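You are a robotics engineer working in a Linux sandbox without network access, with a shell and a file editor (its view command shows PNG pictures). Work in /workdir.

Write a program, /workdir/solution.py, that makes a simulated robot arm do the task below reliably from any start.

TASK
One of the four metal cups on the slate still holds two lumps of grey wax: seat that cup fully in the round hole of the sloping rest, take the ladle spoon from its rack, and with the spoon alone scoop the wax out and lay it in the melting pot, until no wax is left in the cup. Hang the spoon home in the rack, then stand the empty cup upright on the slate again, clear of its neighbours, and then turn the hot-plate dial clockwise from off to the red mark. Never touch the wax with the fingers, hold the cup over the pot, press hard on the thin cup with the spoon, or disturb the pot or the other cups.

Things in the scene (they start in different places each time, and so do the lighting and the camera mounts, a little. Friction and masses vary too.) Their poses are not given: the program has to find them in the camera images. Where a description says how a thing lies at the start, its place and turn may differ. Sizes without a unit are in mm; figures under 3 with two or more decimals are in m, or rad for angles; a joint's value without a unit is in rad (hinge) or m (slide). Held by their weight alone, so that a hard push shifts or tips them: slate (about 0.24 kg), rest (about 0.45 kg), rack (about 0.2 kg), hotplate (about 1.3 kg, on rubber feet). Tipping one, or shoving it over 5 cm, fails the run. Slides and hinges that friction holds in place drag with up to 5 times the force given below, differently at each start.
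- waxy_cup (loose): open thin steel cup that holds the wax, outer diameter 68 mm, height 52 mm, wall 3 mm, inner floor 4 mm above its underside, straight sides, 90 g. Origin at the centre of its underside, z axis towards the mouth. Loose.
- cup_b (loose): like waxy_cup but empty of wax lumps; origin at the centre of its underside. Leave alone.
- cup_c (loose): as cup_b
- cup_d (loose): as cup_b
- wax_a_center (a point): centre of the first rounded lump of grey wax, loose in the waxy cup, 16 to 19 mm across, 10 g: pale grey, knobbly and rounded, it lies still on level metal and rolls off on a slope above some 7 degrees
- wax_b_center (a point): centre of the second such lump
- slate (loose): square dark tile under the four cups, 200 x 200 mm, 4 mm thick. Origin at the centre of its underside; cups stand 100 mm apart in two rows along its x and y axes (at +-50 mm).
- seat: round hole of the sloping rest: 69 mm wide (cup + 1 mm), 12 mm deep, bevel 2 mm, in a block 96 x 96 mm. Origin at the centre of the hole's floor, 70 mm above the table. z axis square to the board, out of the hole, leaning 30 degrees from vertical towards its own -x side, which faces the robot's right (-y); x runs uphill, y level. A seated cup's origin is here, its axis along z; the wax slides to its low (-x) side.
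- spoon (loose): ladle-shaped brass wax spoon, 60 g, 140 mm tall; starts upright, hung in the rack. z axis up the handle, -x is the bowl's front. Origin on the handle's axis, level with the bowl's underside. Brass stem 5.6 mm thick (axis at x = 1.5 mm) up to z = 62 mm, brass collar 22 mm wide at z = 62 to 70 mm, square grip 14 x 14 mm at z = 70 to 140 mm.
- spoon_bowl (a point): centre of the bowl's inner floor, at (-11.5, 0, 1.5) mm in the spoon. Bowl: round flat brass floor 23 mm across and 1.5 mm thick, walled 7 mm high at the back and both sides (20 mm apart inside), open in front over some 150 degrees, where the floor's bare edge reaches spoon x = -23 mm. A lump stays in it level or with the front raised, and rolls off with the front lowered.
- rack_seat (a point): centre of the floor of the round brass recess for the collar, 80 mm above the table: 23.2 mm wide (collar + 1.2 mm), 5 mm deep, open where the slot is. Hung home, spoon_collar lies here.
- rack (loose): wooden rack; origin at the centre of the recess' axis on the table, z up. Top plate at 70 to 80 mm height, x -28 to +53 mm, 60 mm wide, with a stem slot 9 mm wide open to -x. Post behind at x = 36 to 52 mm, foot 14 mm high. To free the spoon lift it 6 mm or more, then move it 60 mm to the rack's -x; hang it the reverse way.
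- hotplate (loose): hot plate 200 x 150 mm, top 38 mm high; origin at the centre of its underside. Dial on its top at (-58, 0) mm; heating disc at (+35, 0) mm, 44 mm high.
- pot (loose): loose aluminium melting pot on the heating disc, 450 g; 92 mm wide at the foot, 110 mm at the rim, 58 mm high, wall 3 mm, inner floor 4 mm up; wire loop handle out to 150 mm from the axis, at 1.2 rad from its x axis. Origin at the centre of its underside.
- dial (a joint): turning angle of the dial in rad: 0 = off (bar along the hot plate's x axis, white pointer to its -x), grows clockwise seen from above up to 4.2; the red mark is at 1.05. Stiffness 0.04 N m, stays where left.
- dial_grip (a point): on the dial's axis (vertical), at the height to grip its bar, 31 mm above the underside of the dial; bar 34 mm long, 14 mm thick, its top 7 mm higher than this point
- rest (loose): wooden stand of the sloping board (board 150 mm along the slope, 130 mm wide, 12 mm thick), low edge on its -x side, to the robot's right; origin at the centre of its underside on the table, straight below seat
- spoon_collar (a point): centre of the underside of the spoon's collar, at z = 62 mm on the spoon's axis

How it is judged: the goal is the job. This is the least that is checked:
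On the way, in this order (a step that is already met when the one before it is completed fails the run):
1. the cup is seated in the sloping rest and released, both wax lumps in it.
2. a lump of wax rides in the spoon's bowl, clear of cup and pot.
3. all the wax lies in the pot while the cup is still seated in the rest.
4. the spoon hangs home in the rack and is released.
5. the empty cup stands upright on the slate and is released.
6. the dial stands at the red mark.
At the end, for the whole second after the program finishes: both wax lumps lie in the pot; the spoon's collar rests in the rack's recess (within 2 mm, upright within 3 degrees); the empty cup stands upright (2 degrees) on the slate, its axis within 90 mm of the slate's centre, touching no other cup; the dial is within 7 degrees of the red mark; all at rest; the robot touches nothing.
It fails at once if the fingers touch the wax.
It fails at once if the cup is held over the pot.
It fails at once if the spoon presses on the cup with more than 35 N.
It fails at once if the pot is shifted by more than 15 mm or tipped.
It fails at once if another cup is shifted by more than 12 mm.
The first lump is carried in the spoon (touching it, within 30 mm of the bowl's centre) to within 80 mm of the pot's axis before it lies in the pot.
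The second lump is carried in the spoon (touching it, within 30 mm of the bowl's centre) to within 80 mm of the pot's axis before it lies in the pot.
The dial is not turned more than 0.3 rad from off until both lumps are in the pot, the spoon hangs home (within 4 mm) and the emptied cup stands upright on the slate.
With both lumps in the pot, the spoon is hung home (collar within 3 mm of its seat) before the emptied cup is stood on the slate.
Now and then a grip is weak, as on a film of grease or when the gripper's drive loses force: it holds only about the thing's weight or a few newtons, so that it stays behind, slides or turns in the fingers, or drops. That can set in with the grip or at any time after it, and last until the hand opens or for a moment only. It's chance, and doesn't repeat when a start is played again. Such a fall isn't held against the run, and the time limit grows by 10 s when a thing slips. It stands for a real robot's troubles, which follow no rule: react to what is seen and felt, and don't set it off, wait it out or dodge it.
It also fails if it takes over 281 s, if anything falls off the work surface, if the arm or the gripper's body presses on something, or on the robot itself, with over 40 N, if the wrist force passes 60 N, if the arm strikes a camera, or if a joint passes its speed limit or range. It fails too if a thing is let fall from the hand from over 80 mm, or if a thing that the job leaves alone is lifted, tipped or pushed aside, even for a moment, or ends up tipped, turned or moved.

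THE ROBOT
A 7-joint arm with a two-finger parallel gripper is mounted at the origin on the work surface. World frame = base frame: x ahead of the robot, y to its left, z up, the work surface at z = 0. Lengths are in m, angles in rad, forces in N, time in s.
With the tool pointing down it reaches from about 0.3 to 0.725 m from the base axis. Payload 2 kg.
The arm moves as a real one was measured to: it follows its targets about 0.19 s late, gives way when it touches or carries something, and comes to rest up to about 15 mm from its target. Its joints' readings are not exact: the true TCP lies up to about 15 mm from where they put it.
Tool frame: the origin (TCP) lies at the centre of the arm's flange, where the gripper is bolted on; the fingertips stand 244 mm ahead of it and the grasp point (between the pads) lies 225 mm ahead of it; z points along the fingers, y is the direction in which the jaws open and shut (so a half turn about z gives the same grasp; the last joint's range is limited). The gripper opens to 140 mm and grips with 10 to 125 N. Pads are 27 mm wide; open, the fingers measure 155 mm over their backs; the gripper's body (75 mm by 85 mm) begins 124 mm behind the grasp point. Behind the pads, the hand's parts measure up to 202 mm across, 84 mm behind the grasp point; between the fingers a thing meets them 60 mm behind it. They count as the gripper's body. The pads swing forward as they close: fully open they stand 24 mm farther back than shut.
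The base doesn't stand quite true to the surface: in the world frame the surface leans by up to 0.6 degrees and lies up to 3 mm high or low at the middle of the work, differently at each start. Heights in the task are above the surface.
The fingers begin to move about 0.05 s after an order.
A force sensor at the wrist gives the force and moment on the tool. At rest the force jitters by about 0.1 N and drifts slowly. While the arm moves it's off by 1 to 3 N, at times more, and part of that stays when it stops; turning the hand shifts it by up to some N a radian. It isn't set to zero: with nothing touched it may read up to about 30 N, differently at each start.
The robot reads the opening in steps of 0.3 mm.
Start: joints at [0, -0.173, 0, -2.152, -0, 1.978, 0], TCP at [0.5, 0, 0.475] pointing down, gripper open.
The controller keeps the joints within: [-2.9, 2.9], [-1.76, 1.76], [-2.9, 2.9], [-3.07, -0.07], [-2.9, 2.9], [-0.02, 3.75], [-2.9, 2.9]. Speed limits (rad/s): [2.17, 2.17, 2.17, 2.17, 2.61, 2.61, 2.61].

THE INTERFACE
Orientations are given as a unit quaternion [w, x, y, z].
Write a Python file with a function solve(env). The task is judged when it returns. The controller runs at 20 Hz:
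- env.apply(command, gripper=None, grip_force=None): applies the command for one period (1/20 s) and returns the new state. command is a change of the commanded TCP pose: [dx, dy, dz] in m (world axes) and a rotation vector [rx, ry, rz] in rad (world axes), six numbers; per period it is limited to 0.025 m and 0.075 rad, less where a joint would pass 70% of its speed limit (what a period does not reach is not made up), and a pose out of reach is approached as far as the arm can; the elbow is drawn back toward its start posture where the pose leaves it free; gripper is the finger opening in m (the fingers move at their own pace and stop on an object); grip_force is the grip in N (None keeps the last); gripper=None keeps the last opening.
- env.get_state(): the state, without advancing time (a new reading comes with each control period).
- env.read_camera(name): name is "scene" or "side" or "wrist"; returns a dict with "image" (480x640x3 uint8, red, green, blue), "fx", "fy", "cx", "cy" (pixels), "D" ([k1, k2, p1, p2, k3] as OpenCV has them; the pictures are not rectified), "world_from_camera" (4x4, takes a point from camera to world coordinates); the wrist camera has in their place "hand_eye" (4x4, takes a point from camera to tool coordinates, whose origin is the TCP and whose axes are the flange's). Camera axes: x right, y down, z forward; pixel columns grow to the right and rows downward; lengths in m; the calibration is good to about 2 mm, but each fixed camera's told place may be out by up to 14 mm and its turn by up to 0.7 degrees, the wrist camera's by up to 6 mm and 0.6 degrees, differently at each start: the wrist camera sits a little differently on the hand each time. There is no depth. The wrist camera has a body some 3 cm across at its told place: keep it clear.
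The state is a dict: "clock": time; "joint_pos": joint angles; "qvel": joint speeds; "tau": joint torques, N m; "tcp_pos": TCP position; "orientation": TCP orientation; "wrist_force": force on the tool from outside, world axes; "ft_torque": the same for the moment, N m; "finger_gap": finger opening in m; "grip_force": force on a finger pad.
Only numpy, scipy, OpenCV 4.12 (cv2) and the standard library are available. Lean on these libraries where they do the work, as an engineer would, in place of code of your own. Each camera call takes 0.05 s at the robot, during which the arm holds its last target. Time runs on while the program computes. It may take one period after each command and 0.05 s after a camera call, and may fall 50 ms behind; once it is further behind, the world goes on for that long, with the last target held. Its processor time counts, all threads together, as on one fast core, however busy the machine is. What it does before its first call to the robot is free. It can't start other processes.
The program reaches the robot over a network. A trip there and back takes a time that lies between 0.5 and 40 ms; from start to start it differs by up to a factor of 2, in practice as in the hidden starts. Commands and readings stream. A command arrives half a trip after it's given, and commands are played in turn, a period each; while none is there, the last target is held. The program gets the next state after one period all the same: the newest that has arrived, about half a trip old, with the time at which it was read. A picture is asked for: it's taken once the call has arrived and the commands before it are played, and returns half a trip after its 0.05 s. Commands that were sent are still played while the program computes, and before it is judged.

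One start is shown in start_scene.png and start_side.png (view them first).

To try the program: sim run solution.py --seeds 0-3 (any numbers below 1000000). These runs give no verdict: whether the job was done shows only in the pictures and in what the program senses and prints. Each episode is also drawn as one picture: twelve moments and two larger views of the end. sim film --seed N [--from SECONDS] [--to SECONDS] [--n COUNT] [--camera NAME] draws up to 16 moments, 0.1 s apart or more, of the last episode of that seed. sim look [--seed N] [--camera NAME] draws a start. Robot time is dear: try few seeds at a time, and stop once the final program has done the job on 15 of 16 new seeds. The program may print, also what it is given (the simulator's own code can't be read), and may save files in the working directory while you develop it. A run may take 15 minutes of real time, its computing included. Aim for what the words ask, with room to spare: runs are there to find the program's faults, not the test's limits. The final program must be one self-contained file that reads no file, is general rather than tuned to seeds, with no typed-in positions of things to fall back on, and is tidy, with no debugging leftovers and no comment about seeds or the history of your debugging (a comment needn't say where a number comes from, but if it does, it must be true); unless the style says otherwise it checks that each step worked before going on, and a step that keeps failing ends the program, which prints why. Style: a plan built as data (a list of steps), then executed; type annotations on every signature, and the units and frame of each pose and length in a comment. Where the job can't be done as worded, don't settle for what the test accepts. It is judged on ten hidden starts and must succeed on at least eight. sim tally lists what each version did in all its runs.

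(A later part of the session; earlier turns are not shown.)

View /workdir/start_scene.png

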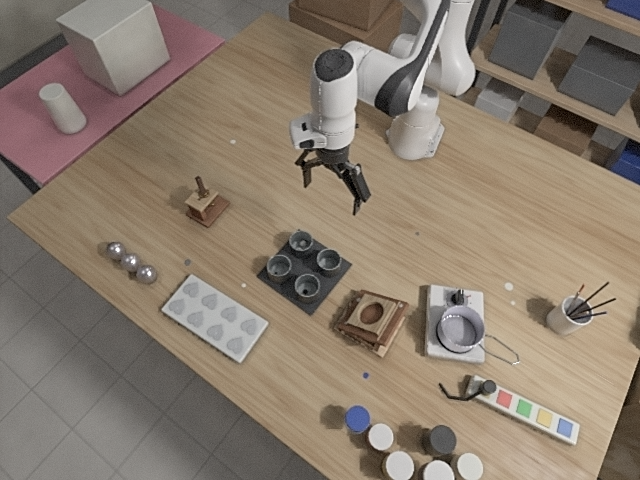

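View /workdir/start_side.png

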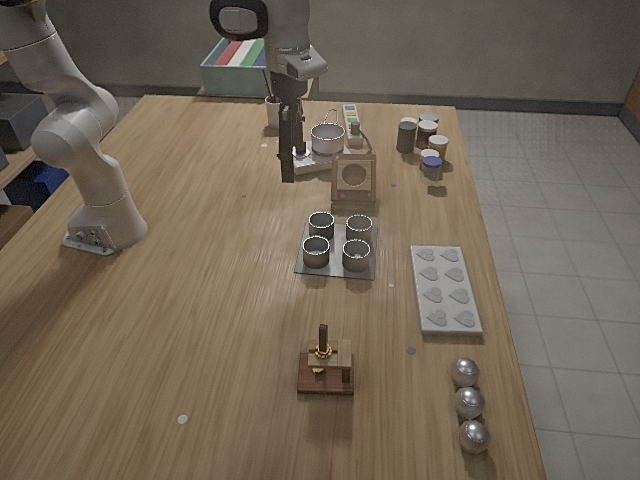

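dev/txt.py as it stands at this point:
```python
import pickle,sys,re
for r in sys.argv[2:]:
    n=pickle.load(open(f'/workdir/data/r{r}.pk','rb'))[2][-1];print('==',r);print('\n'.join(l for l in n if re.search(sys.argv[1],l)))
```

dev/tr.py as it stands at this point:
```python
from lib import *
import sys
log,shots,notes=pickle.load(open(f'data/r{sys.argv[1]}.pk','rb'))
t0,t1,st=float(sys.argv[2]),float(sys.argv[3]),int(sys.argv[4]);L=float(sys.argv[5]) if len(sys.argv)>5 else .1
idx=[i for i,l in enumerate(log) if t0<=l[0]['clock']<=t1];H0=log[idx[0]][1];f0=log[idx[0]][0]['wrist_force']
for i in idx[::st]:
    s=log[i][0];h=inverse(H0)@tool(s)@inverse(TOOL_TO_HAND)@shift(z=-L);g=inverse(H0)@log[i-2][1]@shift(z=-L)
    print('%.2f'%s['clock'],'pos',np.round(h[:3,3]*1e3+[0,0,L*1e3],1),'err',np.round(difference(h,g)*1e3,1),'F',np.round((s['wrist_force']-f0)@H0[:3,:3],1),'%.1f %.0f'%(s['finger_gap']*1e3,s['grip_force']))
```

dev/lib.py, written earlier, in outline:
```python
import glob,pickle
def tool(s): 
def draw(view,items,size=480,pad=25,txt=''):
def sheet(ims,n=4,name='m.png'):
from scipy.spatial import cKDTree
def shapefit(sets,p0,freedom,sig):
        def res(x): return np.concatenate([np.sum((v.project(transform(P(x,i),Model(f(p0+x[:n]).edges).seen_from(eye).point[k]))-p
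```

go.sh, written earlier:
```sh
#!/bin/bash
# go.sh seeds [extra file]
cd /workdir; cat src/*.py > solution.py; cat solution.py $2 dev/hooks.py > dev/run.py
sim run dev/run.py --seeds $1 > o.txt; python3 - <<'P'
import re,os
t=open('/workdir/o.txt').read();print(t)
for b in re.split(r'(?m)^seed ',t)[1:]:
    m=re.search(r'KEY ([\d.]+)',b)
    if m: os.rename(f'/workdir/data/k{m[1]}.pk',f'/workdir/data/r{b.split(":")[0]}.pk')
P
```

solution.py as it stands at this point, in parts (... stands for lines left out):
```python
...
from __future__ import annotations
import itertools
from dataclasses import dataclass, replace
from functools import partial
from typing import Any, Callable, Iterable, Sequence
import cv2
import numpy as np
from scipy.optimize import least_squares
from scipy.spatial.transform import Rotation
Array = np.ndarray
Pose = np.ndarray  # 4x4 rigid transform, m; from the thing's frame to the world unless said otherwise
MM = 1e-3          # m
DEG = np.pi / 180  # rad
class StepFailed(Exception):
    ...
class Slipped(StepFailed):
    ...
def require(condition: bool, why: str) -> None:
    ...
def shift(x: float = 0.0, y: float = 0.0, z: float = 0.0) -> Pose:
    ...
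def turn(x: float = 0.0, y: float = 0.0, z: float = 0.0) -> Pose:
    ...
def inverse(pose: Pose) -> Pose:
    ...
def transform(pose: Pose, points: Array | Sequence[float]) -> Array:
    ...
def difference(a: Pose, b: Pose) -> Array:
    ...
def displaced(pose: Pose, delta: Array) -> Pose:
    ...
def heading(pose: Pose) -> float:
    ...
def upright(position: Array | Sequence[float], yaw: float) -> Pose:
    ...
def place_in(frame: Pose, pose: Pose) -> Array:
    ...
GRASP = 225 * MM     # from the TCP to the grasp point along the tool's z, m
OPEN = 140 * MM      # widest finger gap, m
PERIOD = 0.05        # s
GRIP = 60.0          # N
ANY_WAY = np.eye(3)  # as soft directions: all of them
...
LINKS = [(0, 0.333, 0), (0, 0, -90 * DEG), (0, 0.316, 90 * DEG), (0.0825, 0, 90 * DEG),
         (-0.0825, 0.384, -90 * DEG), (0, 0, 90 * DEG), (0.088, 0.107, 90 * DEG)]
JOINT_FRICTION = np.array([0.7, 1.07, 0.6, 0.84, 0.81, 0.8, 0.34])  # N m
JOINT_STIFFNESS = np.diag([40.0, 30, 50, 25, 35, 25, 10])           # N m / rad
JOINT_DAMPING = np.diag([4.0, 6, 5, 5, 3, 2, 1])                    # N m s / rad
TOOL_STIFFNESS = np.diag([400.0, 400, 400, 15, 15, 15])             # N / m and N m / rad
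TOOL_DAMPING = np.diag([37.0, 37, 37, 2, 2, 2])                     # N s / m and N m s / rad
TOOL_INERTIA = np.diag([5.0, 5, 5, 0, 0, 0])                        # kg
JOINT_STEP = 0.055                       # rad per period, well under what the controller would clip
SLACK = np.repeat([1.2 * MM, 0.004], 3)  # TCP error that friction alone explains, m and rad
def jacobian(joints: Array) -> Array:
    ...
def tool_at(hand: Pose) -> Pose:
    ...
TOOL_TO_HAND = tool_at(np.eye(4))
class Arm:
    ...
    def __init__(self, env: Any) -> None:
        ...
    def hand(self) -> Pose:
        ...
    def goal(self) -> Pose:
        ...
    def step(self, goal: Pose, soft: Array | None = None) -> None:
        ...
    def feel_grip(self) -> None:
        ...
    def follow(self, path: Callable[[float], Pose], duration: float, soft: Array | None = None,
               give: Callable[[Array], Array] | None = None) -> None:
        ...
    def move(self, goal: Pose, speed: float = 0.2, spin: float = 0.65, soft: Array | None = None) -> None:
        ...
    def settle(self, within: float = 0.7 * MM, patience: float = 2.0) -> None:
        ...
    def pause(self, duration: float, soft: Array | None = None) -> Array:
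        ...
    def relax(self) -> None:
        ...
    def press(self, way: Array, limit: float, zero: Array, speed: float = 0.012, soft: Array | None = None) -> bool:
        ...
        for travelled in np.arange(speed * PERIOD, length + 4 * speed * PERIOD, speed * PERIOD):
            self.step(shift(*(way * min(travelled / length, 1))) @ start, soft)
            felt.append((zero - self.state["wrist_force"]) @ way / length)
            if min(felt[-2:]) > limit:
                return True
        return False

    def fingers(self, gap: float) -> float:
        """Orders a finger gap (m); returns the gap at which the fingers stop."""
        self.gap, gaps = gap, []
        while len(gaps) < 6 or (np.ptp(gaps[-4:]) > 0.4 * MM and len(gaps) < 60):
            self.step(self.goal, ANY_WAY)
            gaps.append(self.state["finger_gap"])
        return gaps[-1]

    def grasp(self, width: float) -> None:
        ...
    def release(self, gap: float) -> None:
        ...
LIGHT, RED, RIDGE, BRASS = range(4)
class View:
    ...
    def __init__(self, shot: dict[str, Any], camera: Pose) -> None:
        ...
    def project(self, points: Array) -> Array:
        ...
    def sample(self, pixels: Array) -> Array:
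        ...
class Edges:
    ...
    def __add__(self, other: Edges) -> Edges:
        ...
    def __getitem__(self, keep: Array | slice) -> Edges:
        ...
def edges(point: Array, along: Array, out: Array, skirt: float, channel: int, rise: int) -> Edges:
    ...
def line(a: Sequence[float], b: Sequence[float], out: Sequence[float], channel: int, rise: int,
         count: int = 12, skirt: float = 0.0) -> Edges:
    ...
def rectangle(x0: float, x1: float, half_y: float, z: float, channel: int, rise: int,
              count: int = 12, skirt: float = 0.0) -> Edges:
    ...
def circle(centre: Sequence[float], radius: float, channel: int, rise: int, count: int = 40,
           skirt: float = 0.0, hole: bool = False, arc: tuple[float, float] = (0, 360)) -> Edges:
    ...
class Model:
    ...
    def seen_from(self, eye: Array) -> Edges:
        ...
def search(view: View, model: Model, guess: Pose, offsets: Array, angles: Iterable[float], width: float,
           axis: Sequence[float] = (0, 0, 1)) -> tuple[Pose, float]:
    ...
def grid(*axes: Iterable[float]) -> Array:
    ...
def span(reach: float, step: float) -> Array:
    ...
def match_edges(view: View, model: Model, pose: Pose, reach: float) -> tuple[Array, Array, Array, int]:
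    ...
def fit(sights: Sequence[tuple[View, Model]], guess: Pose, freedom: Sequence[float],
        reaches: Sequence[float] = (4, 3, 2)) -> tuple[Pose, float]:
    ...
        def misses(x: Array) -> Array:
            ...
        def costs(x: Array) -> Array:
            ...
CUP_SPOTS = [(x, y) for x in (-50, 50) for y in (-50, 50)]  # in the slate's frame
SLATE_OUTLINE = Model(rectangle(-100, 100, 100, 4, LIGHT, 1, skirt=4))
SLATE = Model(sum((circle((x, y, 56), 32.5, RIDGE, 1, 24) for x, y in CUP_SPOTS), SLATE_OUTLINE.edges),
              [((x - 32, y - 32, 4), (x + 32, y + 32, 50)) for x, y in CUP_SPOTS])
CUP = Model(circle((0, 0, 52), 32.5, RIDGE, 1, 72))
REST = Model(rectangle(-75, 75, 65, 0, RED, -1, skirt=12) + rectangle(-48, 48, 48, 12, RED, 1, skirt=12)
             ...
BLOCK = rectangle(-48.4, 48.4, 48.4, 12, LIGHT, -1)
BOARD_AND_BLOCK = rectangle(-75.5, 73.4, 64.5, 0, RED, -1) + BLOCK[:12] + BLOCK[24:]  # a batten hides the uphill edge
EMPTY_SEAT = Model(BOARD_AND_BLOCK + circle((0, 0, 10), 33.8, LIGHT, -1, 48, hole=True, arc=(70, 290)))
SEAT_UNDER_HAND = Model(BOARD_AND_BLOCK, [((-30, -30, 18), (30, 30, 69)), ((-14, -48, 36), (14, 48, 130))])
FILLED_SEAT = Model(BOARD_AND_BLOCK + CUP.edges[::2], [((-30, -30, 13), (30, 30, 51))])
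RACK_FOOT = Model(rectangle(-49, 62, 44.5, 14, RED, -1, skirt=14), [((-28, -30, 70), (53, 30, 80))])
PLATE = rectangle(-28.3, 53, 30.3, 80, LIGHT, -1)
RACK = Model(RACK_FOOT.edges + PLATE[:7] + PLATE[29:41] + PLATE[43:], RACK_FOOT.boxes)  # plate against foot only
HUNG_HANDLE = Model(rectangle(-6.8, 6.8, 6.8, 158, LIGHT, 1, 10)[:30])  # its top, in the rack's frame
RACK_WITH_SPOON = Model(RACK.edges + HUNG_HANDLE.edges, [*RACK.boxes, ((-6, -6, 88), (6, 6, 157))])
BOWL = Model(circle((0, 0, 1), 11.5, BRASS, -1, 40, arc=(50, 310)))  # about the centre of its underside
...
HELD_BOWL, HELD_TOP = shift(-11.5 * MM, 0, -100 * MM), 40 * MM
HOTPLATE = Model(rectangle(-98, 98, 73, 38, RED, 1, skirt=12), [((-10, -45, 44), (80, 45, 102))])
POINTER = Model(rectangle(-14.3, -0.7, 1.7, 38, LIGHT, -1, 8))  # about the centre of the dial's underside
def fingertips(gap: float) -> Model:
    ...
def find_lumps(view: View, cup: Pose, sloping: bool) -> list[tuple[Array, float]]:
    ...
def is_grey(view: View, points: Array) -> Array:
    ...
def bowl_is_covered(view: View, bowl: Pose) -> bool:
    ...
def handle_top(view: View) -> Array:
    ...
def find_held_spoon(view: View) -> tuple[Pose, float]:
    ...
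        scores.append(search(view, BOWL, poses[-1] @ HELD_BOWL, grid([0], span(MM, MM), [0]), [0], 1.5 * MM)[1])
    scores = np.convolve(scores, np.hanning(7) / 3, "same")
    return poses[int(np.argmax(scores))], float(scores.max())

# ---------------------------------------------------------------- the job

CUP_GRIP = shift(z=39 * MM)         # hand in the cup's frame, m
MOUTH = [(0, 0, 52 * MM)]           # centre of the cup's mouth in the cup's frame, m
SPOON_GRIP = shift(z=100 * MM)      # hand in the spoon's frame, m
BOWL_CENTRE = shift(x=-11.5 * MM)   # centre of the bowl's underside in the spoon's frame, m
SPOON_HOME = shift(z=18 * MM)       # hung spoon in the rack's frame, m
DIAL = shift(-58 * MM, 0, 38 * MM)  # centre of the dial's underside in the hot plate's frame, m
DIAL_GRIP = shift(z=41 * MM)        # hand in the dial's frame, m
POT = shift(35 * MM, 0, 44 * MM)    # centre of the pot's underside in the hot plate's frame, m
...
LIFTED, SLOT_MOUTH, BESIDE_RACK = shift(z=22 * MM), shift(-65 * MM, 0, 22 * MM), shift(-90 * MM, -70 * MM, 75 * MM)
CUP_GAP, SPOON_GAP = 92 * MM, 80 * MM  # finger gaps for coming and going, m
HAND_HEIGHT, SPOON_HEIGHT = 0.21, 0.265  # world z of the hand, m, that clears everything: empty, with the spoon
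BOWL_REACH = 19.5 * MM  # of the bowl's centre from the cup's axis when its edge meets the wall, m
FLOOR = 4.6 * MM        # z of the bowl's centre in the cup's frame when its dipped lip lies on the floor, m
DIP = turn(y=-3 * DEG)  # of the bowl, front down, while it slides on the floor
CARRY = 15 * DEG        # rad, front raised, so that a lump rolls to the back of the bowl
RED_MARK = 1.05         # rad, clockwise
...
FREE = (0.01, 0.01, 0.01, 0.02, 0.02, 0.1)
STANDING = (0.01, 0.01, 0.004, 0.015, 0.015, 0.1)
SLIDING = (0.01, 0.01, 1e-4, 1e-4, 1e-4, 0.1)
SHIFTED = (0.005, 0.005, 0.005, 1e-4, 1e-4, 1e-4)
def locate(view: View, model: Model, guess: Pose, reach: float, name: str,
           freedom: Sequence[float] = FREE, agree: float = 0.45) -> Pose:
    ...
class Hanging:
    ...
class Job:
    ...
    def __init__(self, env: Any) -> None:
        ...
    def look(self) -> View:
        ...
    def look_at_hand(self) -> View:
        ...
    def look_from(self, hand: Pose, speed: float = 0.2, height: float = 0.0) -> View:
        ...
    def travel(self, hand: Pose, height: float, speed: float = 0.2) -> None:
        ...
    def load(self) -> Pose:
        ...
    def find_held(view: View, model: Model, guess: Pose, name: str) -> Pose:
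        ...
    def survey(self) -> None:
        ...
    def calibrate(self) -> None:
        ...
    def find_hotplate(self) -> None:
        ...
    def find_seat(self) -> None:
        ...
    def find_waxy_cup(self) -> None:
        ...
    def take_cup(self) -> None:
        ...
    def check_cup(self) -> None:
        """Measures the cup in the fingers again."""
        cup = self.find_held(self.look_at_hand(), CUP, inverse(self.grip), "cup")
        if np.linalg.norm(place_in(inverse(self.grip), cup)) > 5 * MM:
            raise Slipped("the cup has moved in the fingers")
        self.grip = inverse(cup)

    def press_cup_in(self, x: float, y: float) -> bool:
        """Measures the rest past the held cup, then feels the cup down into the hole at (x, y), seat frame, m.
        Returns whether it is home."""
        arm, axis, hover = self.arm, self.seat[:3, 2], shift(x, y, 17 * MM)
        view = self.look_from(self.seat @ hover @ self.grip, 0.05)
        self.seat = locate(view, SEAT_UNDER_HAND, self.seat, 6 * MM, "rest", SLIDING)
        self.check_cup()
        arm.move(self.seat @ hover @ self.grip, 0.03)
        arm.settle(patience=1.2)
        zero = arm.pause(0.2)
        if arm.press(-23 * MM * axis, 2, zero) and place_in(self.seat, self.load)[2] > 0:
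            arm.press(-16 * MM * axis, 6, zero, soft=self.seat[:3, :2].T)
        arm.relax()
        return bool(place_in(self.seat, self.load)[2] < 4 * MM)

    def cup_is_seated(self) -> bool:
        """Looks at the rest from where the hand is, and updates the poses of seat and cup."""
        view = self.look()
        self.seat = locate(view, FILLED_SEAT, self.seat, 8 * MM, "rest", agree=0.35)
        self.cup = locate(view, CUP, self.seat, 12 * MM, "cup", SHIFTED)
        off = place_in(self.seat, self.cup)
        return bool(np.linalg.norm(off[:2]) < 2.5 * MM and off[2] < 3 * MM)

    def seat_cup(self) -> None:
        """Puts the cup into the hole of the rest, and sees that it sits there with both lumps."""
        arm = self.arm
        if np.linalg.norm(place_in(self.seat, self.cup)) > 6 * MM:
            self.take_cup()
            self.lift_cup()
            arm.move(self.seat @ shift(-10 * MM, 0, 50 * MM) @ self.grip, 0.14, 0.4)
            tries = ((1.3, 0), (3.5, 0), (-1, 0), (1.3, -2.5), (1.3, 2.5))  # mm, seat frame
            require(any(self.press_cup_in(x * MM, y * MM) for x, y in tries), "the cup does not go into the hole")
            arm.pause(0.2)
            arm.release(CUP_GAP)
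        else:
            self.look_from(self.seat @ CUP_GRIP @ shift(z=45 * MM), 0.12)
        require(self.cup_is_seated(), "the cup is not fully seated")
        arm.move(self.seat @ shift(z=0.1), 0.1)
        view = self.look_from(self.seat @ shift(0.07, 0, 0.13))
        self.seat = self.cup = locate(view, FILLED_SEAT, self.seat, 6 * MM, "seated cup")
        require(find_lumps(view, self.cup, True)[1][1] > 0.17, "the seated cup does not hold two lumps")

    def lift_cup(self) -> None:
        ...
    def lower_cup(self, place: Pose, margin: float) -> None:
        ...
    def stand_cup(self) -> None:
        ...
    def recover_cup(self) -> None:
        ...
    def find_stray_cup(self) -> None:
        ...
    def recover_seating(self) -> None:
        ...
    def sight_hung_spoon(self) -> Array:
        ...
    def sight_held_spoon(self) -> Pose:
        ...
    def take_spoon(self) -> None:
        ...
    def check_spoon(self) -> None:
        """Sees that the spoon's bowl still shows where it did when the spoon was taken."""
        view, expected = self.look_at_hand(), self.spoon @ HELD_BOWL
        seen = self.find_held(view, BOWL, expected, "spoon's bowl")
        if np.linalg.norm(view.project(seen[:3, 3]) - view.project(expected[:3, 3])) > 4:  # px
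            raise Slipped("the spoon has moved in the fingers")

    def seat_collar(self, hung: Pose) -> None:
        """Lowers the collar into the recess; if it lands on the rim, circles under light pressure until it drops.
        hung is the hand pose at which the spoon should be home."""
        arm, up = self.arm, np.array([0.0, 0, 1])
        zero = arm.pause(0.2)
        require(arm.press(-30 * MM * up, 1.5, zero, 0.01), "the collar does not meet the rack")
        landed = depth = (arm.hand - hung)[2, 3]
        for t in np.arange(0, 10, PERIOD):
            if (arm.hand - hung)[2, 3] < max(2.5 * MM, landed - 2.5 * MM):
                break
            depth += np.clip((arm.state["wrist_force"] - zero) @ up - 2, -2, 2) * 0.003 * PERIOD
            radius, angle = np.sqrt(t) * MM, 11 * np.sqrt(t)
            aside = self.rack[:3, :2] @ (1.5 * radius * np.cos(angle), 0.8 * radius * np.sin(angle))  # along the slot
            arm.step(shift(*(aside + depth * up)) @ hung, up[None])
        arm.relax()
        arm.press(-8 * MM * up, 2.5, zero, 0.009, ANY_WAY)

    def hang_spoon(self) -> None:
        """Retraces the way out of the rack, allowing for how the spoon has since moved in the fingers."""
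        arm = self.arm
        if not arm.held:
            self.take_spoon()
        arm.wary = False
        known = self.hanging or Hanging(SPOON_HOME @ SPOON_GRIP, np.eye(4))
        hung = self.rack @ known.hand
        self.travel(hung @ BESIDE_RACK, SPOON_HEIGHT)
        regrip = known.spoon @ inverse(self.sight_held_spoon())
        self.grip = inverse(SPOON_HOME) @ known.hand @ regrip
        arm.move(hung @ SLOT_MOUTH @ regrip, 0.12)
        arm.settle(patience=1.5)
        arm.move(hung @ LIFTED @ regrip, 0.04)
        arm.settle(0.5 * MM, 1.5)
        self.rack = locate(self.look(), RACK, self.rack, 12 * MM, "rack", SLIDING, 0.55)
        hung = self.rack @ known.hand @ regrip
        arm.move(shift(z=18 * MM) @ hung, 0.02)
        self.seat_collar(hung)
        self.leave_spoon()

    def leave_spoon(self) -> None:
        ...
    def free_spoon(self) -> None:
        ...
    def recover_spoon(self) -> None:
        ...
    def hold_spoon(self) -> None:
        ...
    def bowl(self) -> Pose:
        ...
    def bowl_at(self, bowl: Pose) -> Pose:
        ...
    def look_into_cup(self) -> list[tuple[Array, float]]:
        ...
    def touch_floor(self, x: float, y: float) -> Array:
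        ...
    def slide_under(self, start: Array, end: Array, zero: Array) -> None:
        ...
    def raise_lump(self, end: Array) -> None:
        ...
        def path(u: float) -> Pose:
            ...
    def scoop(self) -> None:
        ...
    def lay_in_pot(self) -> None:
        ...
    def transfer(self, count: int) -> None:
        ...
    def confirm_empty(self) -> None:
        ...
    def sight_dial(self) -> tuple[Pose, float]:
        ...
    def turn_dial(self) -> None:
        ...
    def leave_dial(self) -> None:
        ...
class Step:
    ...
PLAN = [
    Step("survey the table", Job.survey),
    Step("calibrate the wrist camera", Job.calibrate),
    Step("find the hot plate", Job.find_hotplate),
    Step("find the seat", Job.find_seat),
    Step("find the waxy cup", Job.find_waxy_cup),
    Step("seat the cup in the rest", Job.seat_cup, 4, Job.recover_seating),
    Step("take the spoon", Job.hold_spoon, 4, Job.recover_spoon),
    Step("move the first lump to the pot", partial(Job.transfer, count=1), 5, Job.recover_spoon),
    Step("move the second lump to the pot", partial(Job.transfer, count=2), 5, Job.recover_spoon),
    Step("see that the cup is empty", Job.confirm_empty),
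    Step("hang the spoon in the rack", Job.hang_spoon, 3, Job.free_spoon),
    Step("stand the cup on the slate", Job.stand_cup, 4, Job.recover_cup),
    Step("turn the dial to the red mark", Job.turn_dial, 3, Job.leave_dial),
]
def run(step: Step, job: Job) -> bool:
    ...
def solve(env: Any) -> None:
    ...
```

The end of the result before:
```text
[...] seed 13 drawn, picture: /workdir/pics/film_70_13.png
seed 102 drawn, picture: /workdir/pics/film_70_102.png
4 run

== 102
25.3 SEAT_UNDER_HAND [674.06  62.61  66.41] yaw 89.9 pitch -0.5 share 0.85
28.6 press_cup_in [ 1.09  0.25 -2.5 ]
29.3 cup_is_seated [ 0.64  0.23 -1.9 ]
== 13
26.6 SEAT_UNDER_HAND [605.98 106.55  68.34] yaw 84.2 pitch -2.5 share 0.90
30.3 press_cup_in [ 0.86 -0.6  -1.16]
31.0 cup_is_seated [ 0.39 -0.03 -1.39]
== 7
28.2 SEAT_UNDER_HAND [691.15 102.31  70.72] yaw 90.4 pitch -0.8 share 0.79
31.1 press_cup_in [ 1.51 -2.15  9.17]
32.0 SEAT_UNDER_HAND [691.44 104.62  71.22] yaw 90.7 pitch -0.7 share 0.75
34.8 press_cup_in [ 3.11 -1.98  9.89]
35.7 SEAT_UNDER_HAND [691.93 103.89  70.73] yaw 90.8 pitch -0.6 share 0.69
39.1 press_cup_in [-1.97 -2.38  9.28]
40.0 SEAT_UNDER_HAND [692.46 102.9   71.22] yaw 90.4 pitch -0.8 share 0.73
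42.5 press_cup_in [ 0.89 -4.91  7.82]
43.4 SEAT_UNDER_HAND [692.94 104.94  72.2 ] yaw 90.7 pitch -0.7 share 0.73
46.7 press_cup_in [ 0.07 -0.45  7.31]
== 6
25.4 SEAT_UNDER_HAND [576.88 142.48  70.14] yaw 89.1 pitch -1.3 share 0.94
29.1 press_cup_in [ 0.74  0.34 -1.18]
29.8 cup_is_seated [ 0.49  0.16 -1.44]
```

```bash
cd /workdir && python3 dev/txt.py 'SEAT|CUP|fingers' 7; python3 dev/tr.py 7 28.5 35 2 .039; python3 - <<'E'
import sys;sys.path.insert(0,'dev')
from lib import *
ims=[]
for r in (7,102,13):
    log,shots,notes=load(r)
    for x in [x for x in notes if isinstance(x,tuple) and x[0]=='SEAT_UNDER_HAND']:
        v=View(shots[x[1]][2],x[2]);ims.append(draw(v,[(SEAT_UNDER_HAND,x[5]),(Model(circle((0,0,12),36.5,0,1,16,arc=(110,250))),x[5])],640,5,str(r)))
sheet([ims[i] for i in (0,1,2,4,5,6)],3)
E
```

View /workdir/m.png

```text
== 7
3.4 fingers [ 0.19 -1.05  2.24] yaw 0.2 pitch -0.0 share 1.00
10.4 EMPTY_SEAT [692.23 102.75  71.21] yaw 90.1 pitch -0.8 share 0.91
12.5 EMPTY_SEAT [690.73 102.97  70.71] yaw 90.5 pitch -0.8 share 0.73
18.6 CUP [ 430.48 -139.69    3.12] yaw 90.5 pitch -0.9 share 0.99
22.0 CUP [ 431.18 -138.81    3.13] yaw 90.5 pitch -0.9 share 0.92
23.0 CUP [  0.55   0.12 -39.6 ] yaw -0.0 pitch -0.0 share 0.92
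28.2 SEAT_UNDER_HAND [691.15 102.31  70.72] yaw 90.4 pitch -0.8 share 0.79
28.2 CUP [  0.63   0.35 -39.68] yaw -0.0 pitch -0.0 share 0.82
32.0 SEAT_UNDER_HAND [691.44 104.62  71.22] yaw 90.7 pitch -0.7 share 0.75
32.0 CUP [  0.55   0.32 -39.28] yaw -0.0 pitch -0.0 share 0.83
35.7 SEAT_UNDER_HAND [691.93 103.89  70.73] yaw 90.8 pitch -0.6 share 0.69
35.7 CUP [  0.64   0.39 -39.75] yaw -0.0 pitch -0.0 share 0.88
40.0 SEAT_UNDER_HAND [692.46 102.9   71.22] yaw 90.4 pitch -0.8 share 0.73
40.0 CUP [  0.62   0.36 -39.57] yaw -0.0 pitch -0.0 share 0.83
43.4 SEAT_UNDER_HAND [692.94 104.94  72.2 ] yaw 90.7 pitch -0.7 share 0.73
43.4 CUP [  0.65   0.35 -39.76] yaw -0.0 pitch -0.0 share 0.88
28.54 pos [-0.1  0.1 -1.2] err [-0.4 -0.1 -1.1  0.2  1.4  0.7] F [0. 0. 0.] 64.8 61
28.64 pos [-0.1  0.  -0.9] err [-0.1  0.  -0.9 -0.1  0.2  0.7] F [-0.1 -0.4 -0.6] 64.8 61
28.74 pos [-0.5  0.3 -0.7] err [-0.3  0.4 -0.8  0.5 -0.2  0.2] F [-0.2 -0.2 -0.5] 64.8 61
28.84 pos [-0.4  0.5 -0.7] err [-0.2  0.8 -0.9  1.2 -0.5  0.3] F [ 0.1 -0.6 -0.3] 64.8 61
28.94 pos [-0.4  0.5 -0.7] err [-0.2  0.8 -0.9  1.2 -0.5  0.3] F [-0.  -0.3 -0.2] 64.8 61
29.04 pos [-0.4  0.5 -0.7] err [-0.1  0.8 -0.9  1.2 -0.5  0.3] F [-0.  -0.4 -0.5] 64.8 61
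29.14 pos [-0.4  0.5 -0.7] err [-0.1  0.8 -0.9  1.2 -0.5  0.4] F [-0.1 -0.2 -0.5] 64.8 61
29.24 pos [-0.3  0.4 -0.6] err [-0.1  0.7 -0.8  1.  -0.5  0.5] F [-0.  -0.2 -0.5] 64.8 61
29.34 pos [-0.2  0.2 -0.5] err [ 0.   0.5 -0.7  0.8 -0.6  0.6] F [-0.1 -0.4 -0.3] 64.8 61
29.44 pos [-0.1  0.  -0.3] err [ 0.2  0.3 -0.5  0.4 -0.6  0.3] F [ 0.1 -0.2 -0.3] 64.8 61
29.54 pos [ 0.1 -0.1 -0.3] err [ 0.4  0.2 -0.5  0.3 -0.7  0.1] F [-0.2 -0.4 -0.6] 64.8 61
29.64 pos [ 0.1 -0.  -0.3] err [ 0.4  0.3 -0.5  0.5 -0.5  0.4] F [-0.  -0.1 -0.6] 64.8 61
29.74 pos [ 0.   0.1 -0.4] err [ 0.3  0.4 -0.5  0.7 -0.1  0.8] F [-0.2 -0.3 -0.6] 64.8 61
29.84 pos [ 0.2  0.  -0.3] err [ 0.4  0.3 -0.5  0.6 -0.4  0.8] F [-0.1 -0.2 -0.7] 64.8 61
29.94 pos [ 0.3  0.1 -0.5] err [ 0.6  0.4  0.5  0.9 -0.9  0.9] F [ 0.1 -0.1 -0.2] 64.8 61
30.04 pos [ 0.6  0.4 -1.3] err [ 0.8  0.7  0.9  2.  -1.6  0.9] F [ 0.3 -0.3 -0.4] 64.8 61
30.14 pos [ 0.8  1.  -2.6] err [ 1.1  1.3  0.8  3.9 -2.5  0.9] F [-0.1  0.1 -0.1] 64.8 61
30.24 pos [ 0.7  1.  -4.2] err [ 1.   1.3  0.5  3.9 -2.7  0.6] F [ 0.2 -0.4 -0.3] 64.8 61
30.34 pos [ 0.3  0.7 -5.8] err [ 0.6  0.9  0.   2.3 -2.1  0.1] F [-0.6 -0.  -0.3] 64.8 61
30.44 pos [-0.   0.5 -7.1] err [ 0.2  0.8 -0.1  1.4 -1.7 -0.5] F [0.8 0.1 2.4] 64.8 61
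30.54 pos [-0.2  0.4 -7.1] err [ 0.1  0.6  1.1  1.  -1.2 -0.9] F [0.3 0.  1.7] 64.8 61
30.64 pos [-0.2  0.3 -7.2] err [ 0.1  0.5  2.3  0.8 -0.8 -0.8] F [0.1 0.4 1.9] 64.8 61
30.74 pos [-0.1 -0.5 -7.4] err [ 0.2 -0.3  3.3 -1.4 -0.1 -0.2] F [0.3 0.9 3.6] 64.8 61
30.84 pos [-0.  -1.8 -7.5] err [ 0.3 -1.6  4.3 -5.   0.8  0.4] F [-0.5  0.4  4.3] 64.8 61
30.94 pos [-0.1 -2.3 -7.5] err [ 0.1 -2.1  5.5 -6.1  1.5  0.8] F [0.3 0.1 4.3] 64.8 61
31.04 pos [-0.1 -2.3 -7.6] err [ 0.1 -2.   6.6 -5.7  2.6  1.4] F [0.3 0.1 4.6] 64.8 61
31.14 pos [-0.1 -2.4 -7.7] err [ 0.2 -2.2  7.8 -5.8  2.8  1. ] F [-0.   0.8  6.1] 64.8 61
31.24 pos [-0.  -3.7 -7.9] err [ 0.3 -3.4  8.7 -9.   3.5  1.5] F [-0.   1.1  6.9] 64.8 61
31.34 pos [-0.  -4.2 -7.6] err [-0.1 -1.9 -0.5 -4.9  1.   0.7] F [-0.1 -0.4  0.6] 64.8 61
31.44 pos [-0.4 -3.  -7.2] err [-0.9 -1.2 -1.6 -3.1  0.3 -0.3] F [-0.2 -0.3 -0.3] 64.8 61
31.54 pos [-0.6 -1.2 -6.4] err [-1.5  0.1 -2.7  0.2 -0.4 -0.5] F [-0.7 -0.6 -1. ] 64.8 61
31.64 pos [-0.2 -0.1 -4.5] err [-1.6  0.8 -2.7  2.8 -0.1 -0. ] F [-0.1 -0.2 -0.1] 64.8 61
31.74 pos [ 1.   0.4 -2.2] err [-0.8  0.8 -1.8  3.3 -0.7 -1.1] F [-0.   0.1 -0.2] 64.8 61
31.84 pos [ 1.9  0.1 -0.5] err [ 0.   0.3 -0.7  1.6 -1.2 -1. ] F [ 0.1 -0.1 -0.6] 64.8 61
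31.94 pos [ 2.1 -0.1 -0.1] err [ 0.1  0.2 -0.3  1.1 -1.3 -0.8] F [-0.4  0.1 -0.7] 64.8 61
32.23 pos [ 2.1 -0.1 -0.1] err [ 0.1  0.2 -0.3  1.1 -1.3 -0.8] F [-0.2 -0.2 -0.5] 64.8 61
32.33 pos [ 2.1 -0.1 -0.2] err [-0.   0.2 -0.2  0.9 -1.3 -1.1] F [ 0.   0.  -0.2] 64.8 61
32.42 pos [ 2.5  0.  -0.3] err [-0.3  0.4 -0.1  0.8 -1.  -1. ] F [-0.1 -0.3 -0.1] 64.8 61
32.52 pos [ 2.8  0.4 -0.7] err [-0.7  0.8 -0.1  1.4  0.5  0.3] F [-0.   0.1 -0.7] 64.8 61
32.62 pos [ 3.5  0.5 -1. ] err [-0.6  1.  -0.1  1.4  0.4  0.6] F [-0.3  0.1  0. ] 64.8 61
32.73 pos [ 4.2  0.5 -1.2] err [-0.1  1.1 -0.3  1.5 -0.1  0.9] F [-0.  -0.3 -0.4] 64.8 61
32.83 pos [ 4.3  0.5 -1.2] err [-0.   1.1 -0.3  1.5 -0.2  0.4] F [-0.4 -0.3 -0.3] 64.8 61
32.92 pos [ 4.3  0.4 -1.1] err [ 0.   1.  -0.2  1.3 -0.2 -0. ] F [-0.4 -0.3 -0.3] 64.8 61
33.02 pos [ 4.3  0.2 -1. ] err [ 0.1  0.8 -0.1  1.  -0.2  0.1] F [-0.2 -0.2 -0.2] 64.8 61
33.12 pos [ 4.3 -0.1 -1. ] err [ 0.   0.4 -0.1  0.6 -0.3  0.2] F [-0.4  0.  -0.2] 64.8 61
33.23 pos [ 4.2 -0.2 -1.1] err [-0.1  0.4 -0.2  0.6 -0.4  0.1] F [-0.2 -0.4 -0.3] 64.8 61
33.33 pos [ 4.2 -0.2 -1.1] err [-0.1  0.4 -0.2  0.6 -0.4  0.1] F [-0.4 -0.4 -0.3] 64.8 61
33.42 pos [ 4.2 -0.2 -1.1] err [-0.   0.3 -0.2  0.6 -0.4  0.1] F [-0.3 -0.5 -0.1] 64.8 61
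33.52 pos [ 4.2 -0.2 -1.1] err [-0.   0.3 -0.2  0.6 -0.4  0.1] F [-0.2 -0.4 -0.2] 64.8 61
33.62 pos [ 4.4 -0.  -1.7] err [ 0.1  0.6  0.5  1.4 -0.8  0.2] F [-0.3 -0.  -0.1] 64.8 61
33.73 pos [ 4.5  0.2 -3.1] err [ 0.2  0.7  0.2  2.4 -1.6  0. ] F [-0.6 -0.2 -0.2] 64.8 61
33.83 pos [ 4.2 -0.5 -4.5] err [-0.1  0.  -0.   1.1 -1.6 -0.2] F [-0.1 -0.3  0.3] 64.8 61
33.92 pos [ 3.8 -1.  -5.7] err [-0.5 -0.4  0.1 -0.6 -0.9 -0.6] F [-0.6 -0.1 -0.5] 64.8 61
34.02 pos [ 3.7 -0.7 -6.7] err [-0.6 -0.2  0.2 -0.7 -0.2 -0.8] F [-0.5  0.1 -0.3] 64.8 61
34.12 pos [ 4.  -0.1 -7.8] err [-0.3  0.4  0.4  0.7 -0.3 -0.5] F [-0.5  0.1  3.3] 64.8 61
34.23 pos [ 4.  -0.3 -7.8] err [-0.3  0.3  1.6  0.4 -0.2 -0.5] F [-0.   0.1  2.1] 64.8 61
34.33 pos [ 4.  -0.8 -7.8] err [-0.3 -0.3  2.7 -1.   0.1 -0.2] F [-0.5  0.1  2.8] 64.8 61
34.42 pos [ 4.  -1.8 -7.9] err [-0.3 -1.2  3.9 -3.6  0.7  0.1] F [-0.2  0.3  3.4] 64.8 61
34.52 pos [ 3.9 -2.5 -7.9] err [-0.4 -1.9  5.  -5.3  1.2  0.2] F [-0.   0.6  4.9] 64.8 61
34.62 pos [ 3.9 -2.5 -8. ] err [-0.4 -1.9  6.2 -5.3  1.2  0.3] F [-0.2  0.8  5.2] 64.8 61
34.73 pos [ 3.9 -2.5 -8. ] err [-0.4 -1.9  7.3 -5.2  1.2  0.2] F [0.2 1.5 6. ] 64.8 61
34.83 pos [ 4.  -2.8 -8.2] err [-0.3 -2.2  8.3 -6.   1.3  0.5] F [-0.2  1.7  6.2] 64.8 61
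34.92 pos [ 4.  -4.2 -8.4] err [ 0.2 -1.7 -0.5 -4.1  1.   0.8] F [-0.   0.4  4.2] 64.8 61
```

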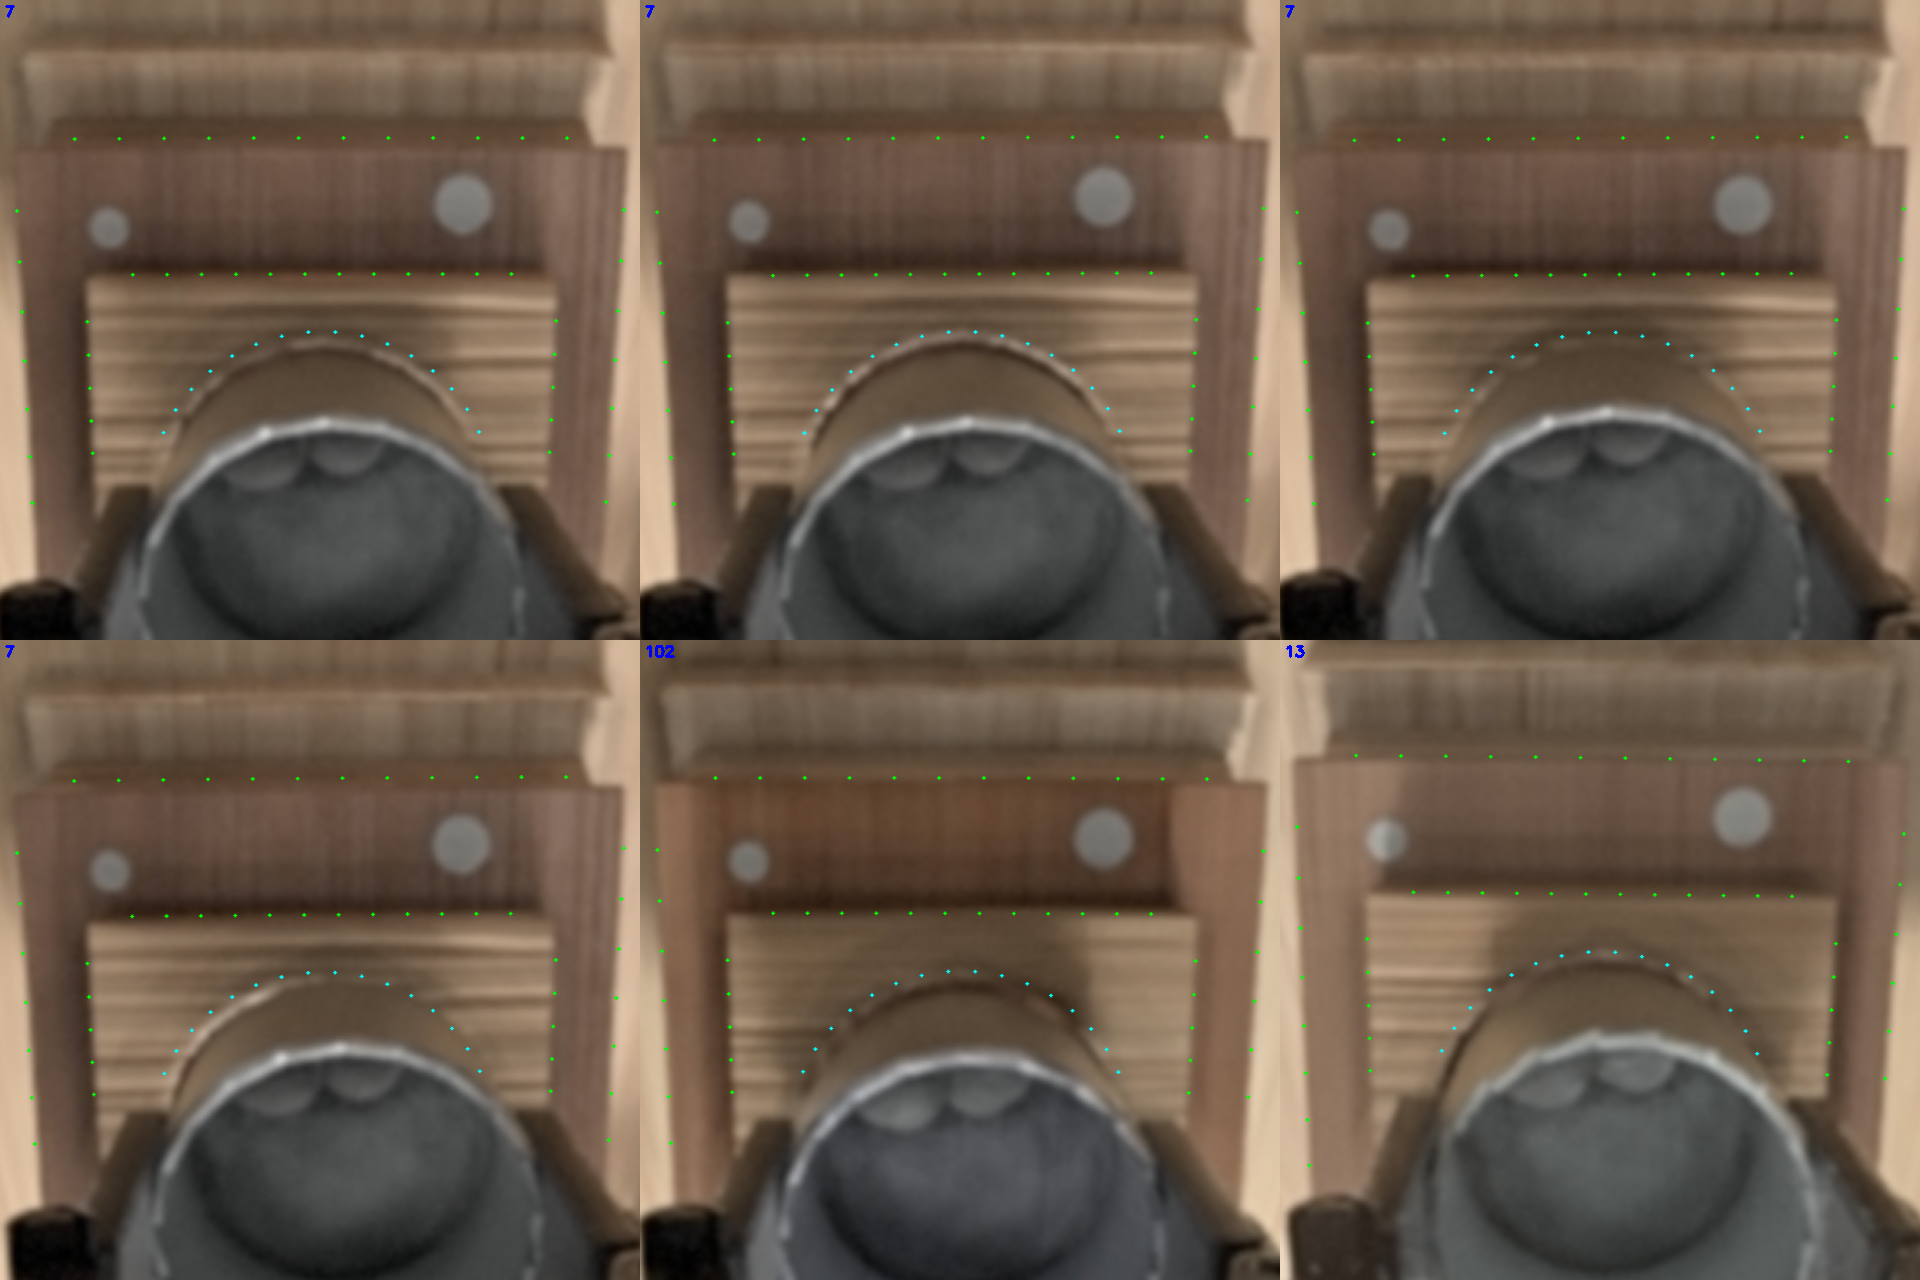

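```bash
cd /workdir && python3 - <<'E'
exec(open('dev/sub.py').read())
sub(B,"    def fingers(self",'''    def feel_for_hole(self, home: Pose, axes: Array, zero: Array, reach: Sequence[float]) -> None:
        """If the load has landed on the rim of its hole, circles outwards under light pressure until it drops.
        home is the hand pose at which it should be in; axes (columns, world) are the hole's x, y and outward
        z; reach (m) is the widest swing along x and y; zero is the wrist force without contact (N, world)."""
        up, duration = axes[:, 2], 9.0
        landed = depth = (self.hand - home)[:3, 3] @ up
        for t in np.arange(0, duration, PERIOD):
            if (self.hand - home)[:3, 3] @ up < max(2.5 * MM, landed - 3 * MM):
                break
            depth += np.clip((self.state["wrist_force"] - zero) @ up - 2, -2, 2) * 0.003 * PERIOD
            angle = 11 * np.sqrt(t)
            aside = np.sqrt(t / duration) * np.multiply(reach, (np.cos(angle), np.sin(angle)))
            self.step(shift(*(axes @ (*aside, depth))) @ home, up[None])
        self.relax()

    def fingers(self''')
between(J,"    def press_cup_in","    def cup_is_seated",'''    def press_cup_in(self) -> bool:
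        """Measures the rest past the held cup, then feels the cup down into the hole. Returns whether it is in."""
        arm, axis = self.arm, self.seat[:3, 2]
        view = self.look_from(self.seat @ CUP_HOME @ shift(z=19 * MM) @ self.grip, 0.05)
        self.seat = locate(view, SEAT_UNDER_HAND, self.seat, 6 * MM, "rest", SLIDING)
        self.check_cup()
        home = self.seat @ CUP_HOME @ self.grip
        arm.move(shift(*(19 * MM * axis)) @ home, 0.03)
        arm.settle(patience=1.2)
        zero = arm.pause(0.2)
        arm.press(-23 * MM * axis, 2, zero)
        if (arm.hand - home)[:3, 3] @ axis > 6 * MM:
            arm.feel_for_hole(home, self.seat[:3, :3], zero, (4 * MM, 3.5 * MM))
            arm.press(-14 * MM * axis, 3, zero)
        if (arm.hand - home)[:3, 3] @ axis > 2 * MM:
            arm.press(-8 * MM * axis, 6, zero, soft=self.seat[:3, :2].T)
        arm.relax()
        return bool((arm.hand - home)[:3, 3] @ axis < 5 * MM)

''')
between(J,"            tries = ((1.3","            arm.pause(0.2)\n            arm.release(CUP_GAP)",'''            require(any(self.press_cup_in() for _ in range(3)), "the cup does not go into the hole")
''')
sub(J,"MOUTH = [(0, 0","CUP_HOME = shift(MM, 0, -2 * MM)    # where the held cup comes to rest, in the frame of the seat as seen, m\nMOUTH = [(0, 0")
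between(J,"    def seat_collar","    def hang_spoon",'''    def seat_collar(self, hung: Pose) -> None:
        """Feels the collar down into the recess; hung is the hand pose at which the spoon should be home."""
        arm, up = self.arm, self.rack[:3, 2]
        zero = arm.pause(0.2)
        require(arm.press(-30 * MM * up, 1.5, zero, 0.01), "the collar does not meet the rack")
        arm.feel_for_hole(hung, self.rack[:3, :3], zero, (4.5 * MM, 2.4 * MM))
        arm.press(-8 * MM * up, 2.5, zero, 0.009, ANY_WAY)

''')
open(H,'a').write("_wrap(Arm,'feel_for_hole',lambda s,r:'')\n")
E
cat > dev/x.py <<'E'
PLAN=PLAN[:5]+[replace(PLAN[5],tries=1)]
_ji=Job.__init__
def _jinit(s,e):
    global CUP_HOME
    _ji(s,e);k=e.e.read_camera('scene')['world_from_camera'][0,3]
    d=(0,0) if k<1 else (-2.5,1.5) if k<1.03 else (2.5,-1) if k<1.038 else (0,-3);print('offset',d);CUP_HOME=CUP_HOME@shift(d[0]*MM,d[1]*MM,0)
Job.__init__=_jinit
E
dev/go.sh 102,13,7,6 dev/x.py; python3 dev/txt.py 'UNDER|press_cup|is_seated|feel|FILLED' 102 13 7 6;  awk 'length>120{print FILENAME":"FNR": "length}' src/*.py
```

```text
seed 102: ran (38.11 s, 1.76 s of it while the program computed)
  peaks (forces smoothed over 0.04 s; joint_speed as a share of its limit): {'wrist_N': 4.8, 'joint_speed': 0.47}
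  printed:
    offset (2.5, -1)
    Done after 37 s.
    KEY 1.03762
seed 13: ran (37.96 s, 1.67 s of it while the program computed)
  peaks (forces smoothed over 0.04 s; joint_speed as a share of its limit): {'wrist_N': 5.65, 'joint_speed': 0.47}
  printed:
    offset (0, -3)
    Done after 37 s.
    KEY 1.03831
seed 7: ran (36.44 s, 1.69 s of it while the program computed)
  peaks (forces smoothed over 0.04 s; joint_speed as a share of its limit): {'wrist_N': 2.99, 'joint_speed': 0.45}
  printed:
    offset (0, 0)
    Done after 35 s.
    KEY 0.99521
seed 6: ran (39.28 s, 1.69 s of it while the program computed)
  peaks (forces smoothed over 0.04 s; joint_speed as a share of its limit): {'wrist_N': 5.87, 'joint_speed': 0.47}
  printed:
    offset (-2.5, 1.5)
    Done after 38 s.
    KEY 1.02249
seed 6 drawn, picture: /workdir/pics/film_74_6.png
seed 7 drawn, picture: /workdir/pics/film_74_7.png
seed 13 drawn, picture: /workdir/pics/film_74_13.png
seed 102 drawn, picture: /workdir/pics/film_74_102.png
4 run

== 102
25.4 SEAT_UNDER_HAND [674.04  62.87  66.03] yaw 90.0 pitch -0.6 share 0.96
32.6 feel_for_hole 
33.7 press_cup_in [ 1.35 -0.1  -1.98]
34.4 FILLED_SEAT [674.25  64.01  65.92] yaw 90.3 pitch -0.5 share 0.87
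34.4 cup_is_seated [ 0.57  0.15 -1.59]
36.7 FILLED_SEAT [675.39  60.91  67.11] yaw 90.0 pitch -0.6 share 0.93
== 13
26.8 SEAT_UNDER_HAND [605.88 106.24  68.27] yaw 84.4 pitch -2.5 share 0.81
32.4 feel_for_hole 
33.5 press_cup_in [ 0.86 -0.01 -1.37]
34.2 FILLED_SEAT [605.8  107.32  68.04] yaw 84.7 pitch -2.3 share 0.80
34.2 cup_is_seated [ 0.45  0.01 -1.42]
36.5 FILLED_SEAT [607.11 104.43  68.76] yaw 84.5 pitch -2.7 share 0.95
== 7
28.5 SEAT_UNDER_HAND [691.1  103.18  70.87] yaw 90.6 pitch -0.6 share 0.67
32.0 press_cup_in [ 1.45  0.11 -1.73]
32.7 FILLED_SEAT [691.05 104.79  70.89] yaw 90.6 pitch -0.6 share 0.74
32.7 cup_is_seated [ 0.61  0.13 -1.71]
35.0 FILLED_SEAT [692.87 102.6   71.46] yaw 90.3 pitch -0.9 share 0.92
== 6
25.4 SEAT_UNDER_HAND [576.91 142.14  70.11] yaw 88.9 pitch -1.3 share 0.79
33.8 feel_for_hole 
34.9 press_cup_in [ 1.1   1.84 -1.54]
35.5 FILLED_SEAT [575.4  143.26  70.21] yaw 88.8 pitch -1.4 share 0.80
35.5 cup_is_seated [ 0.58  0.13 -1.57]
37.9 FILLED_SEAT [577.45 141.5   70.83] yaw 88.4 pitch -1.5 share 0.90
```

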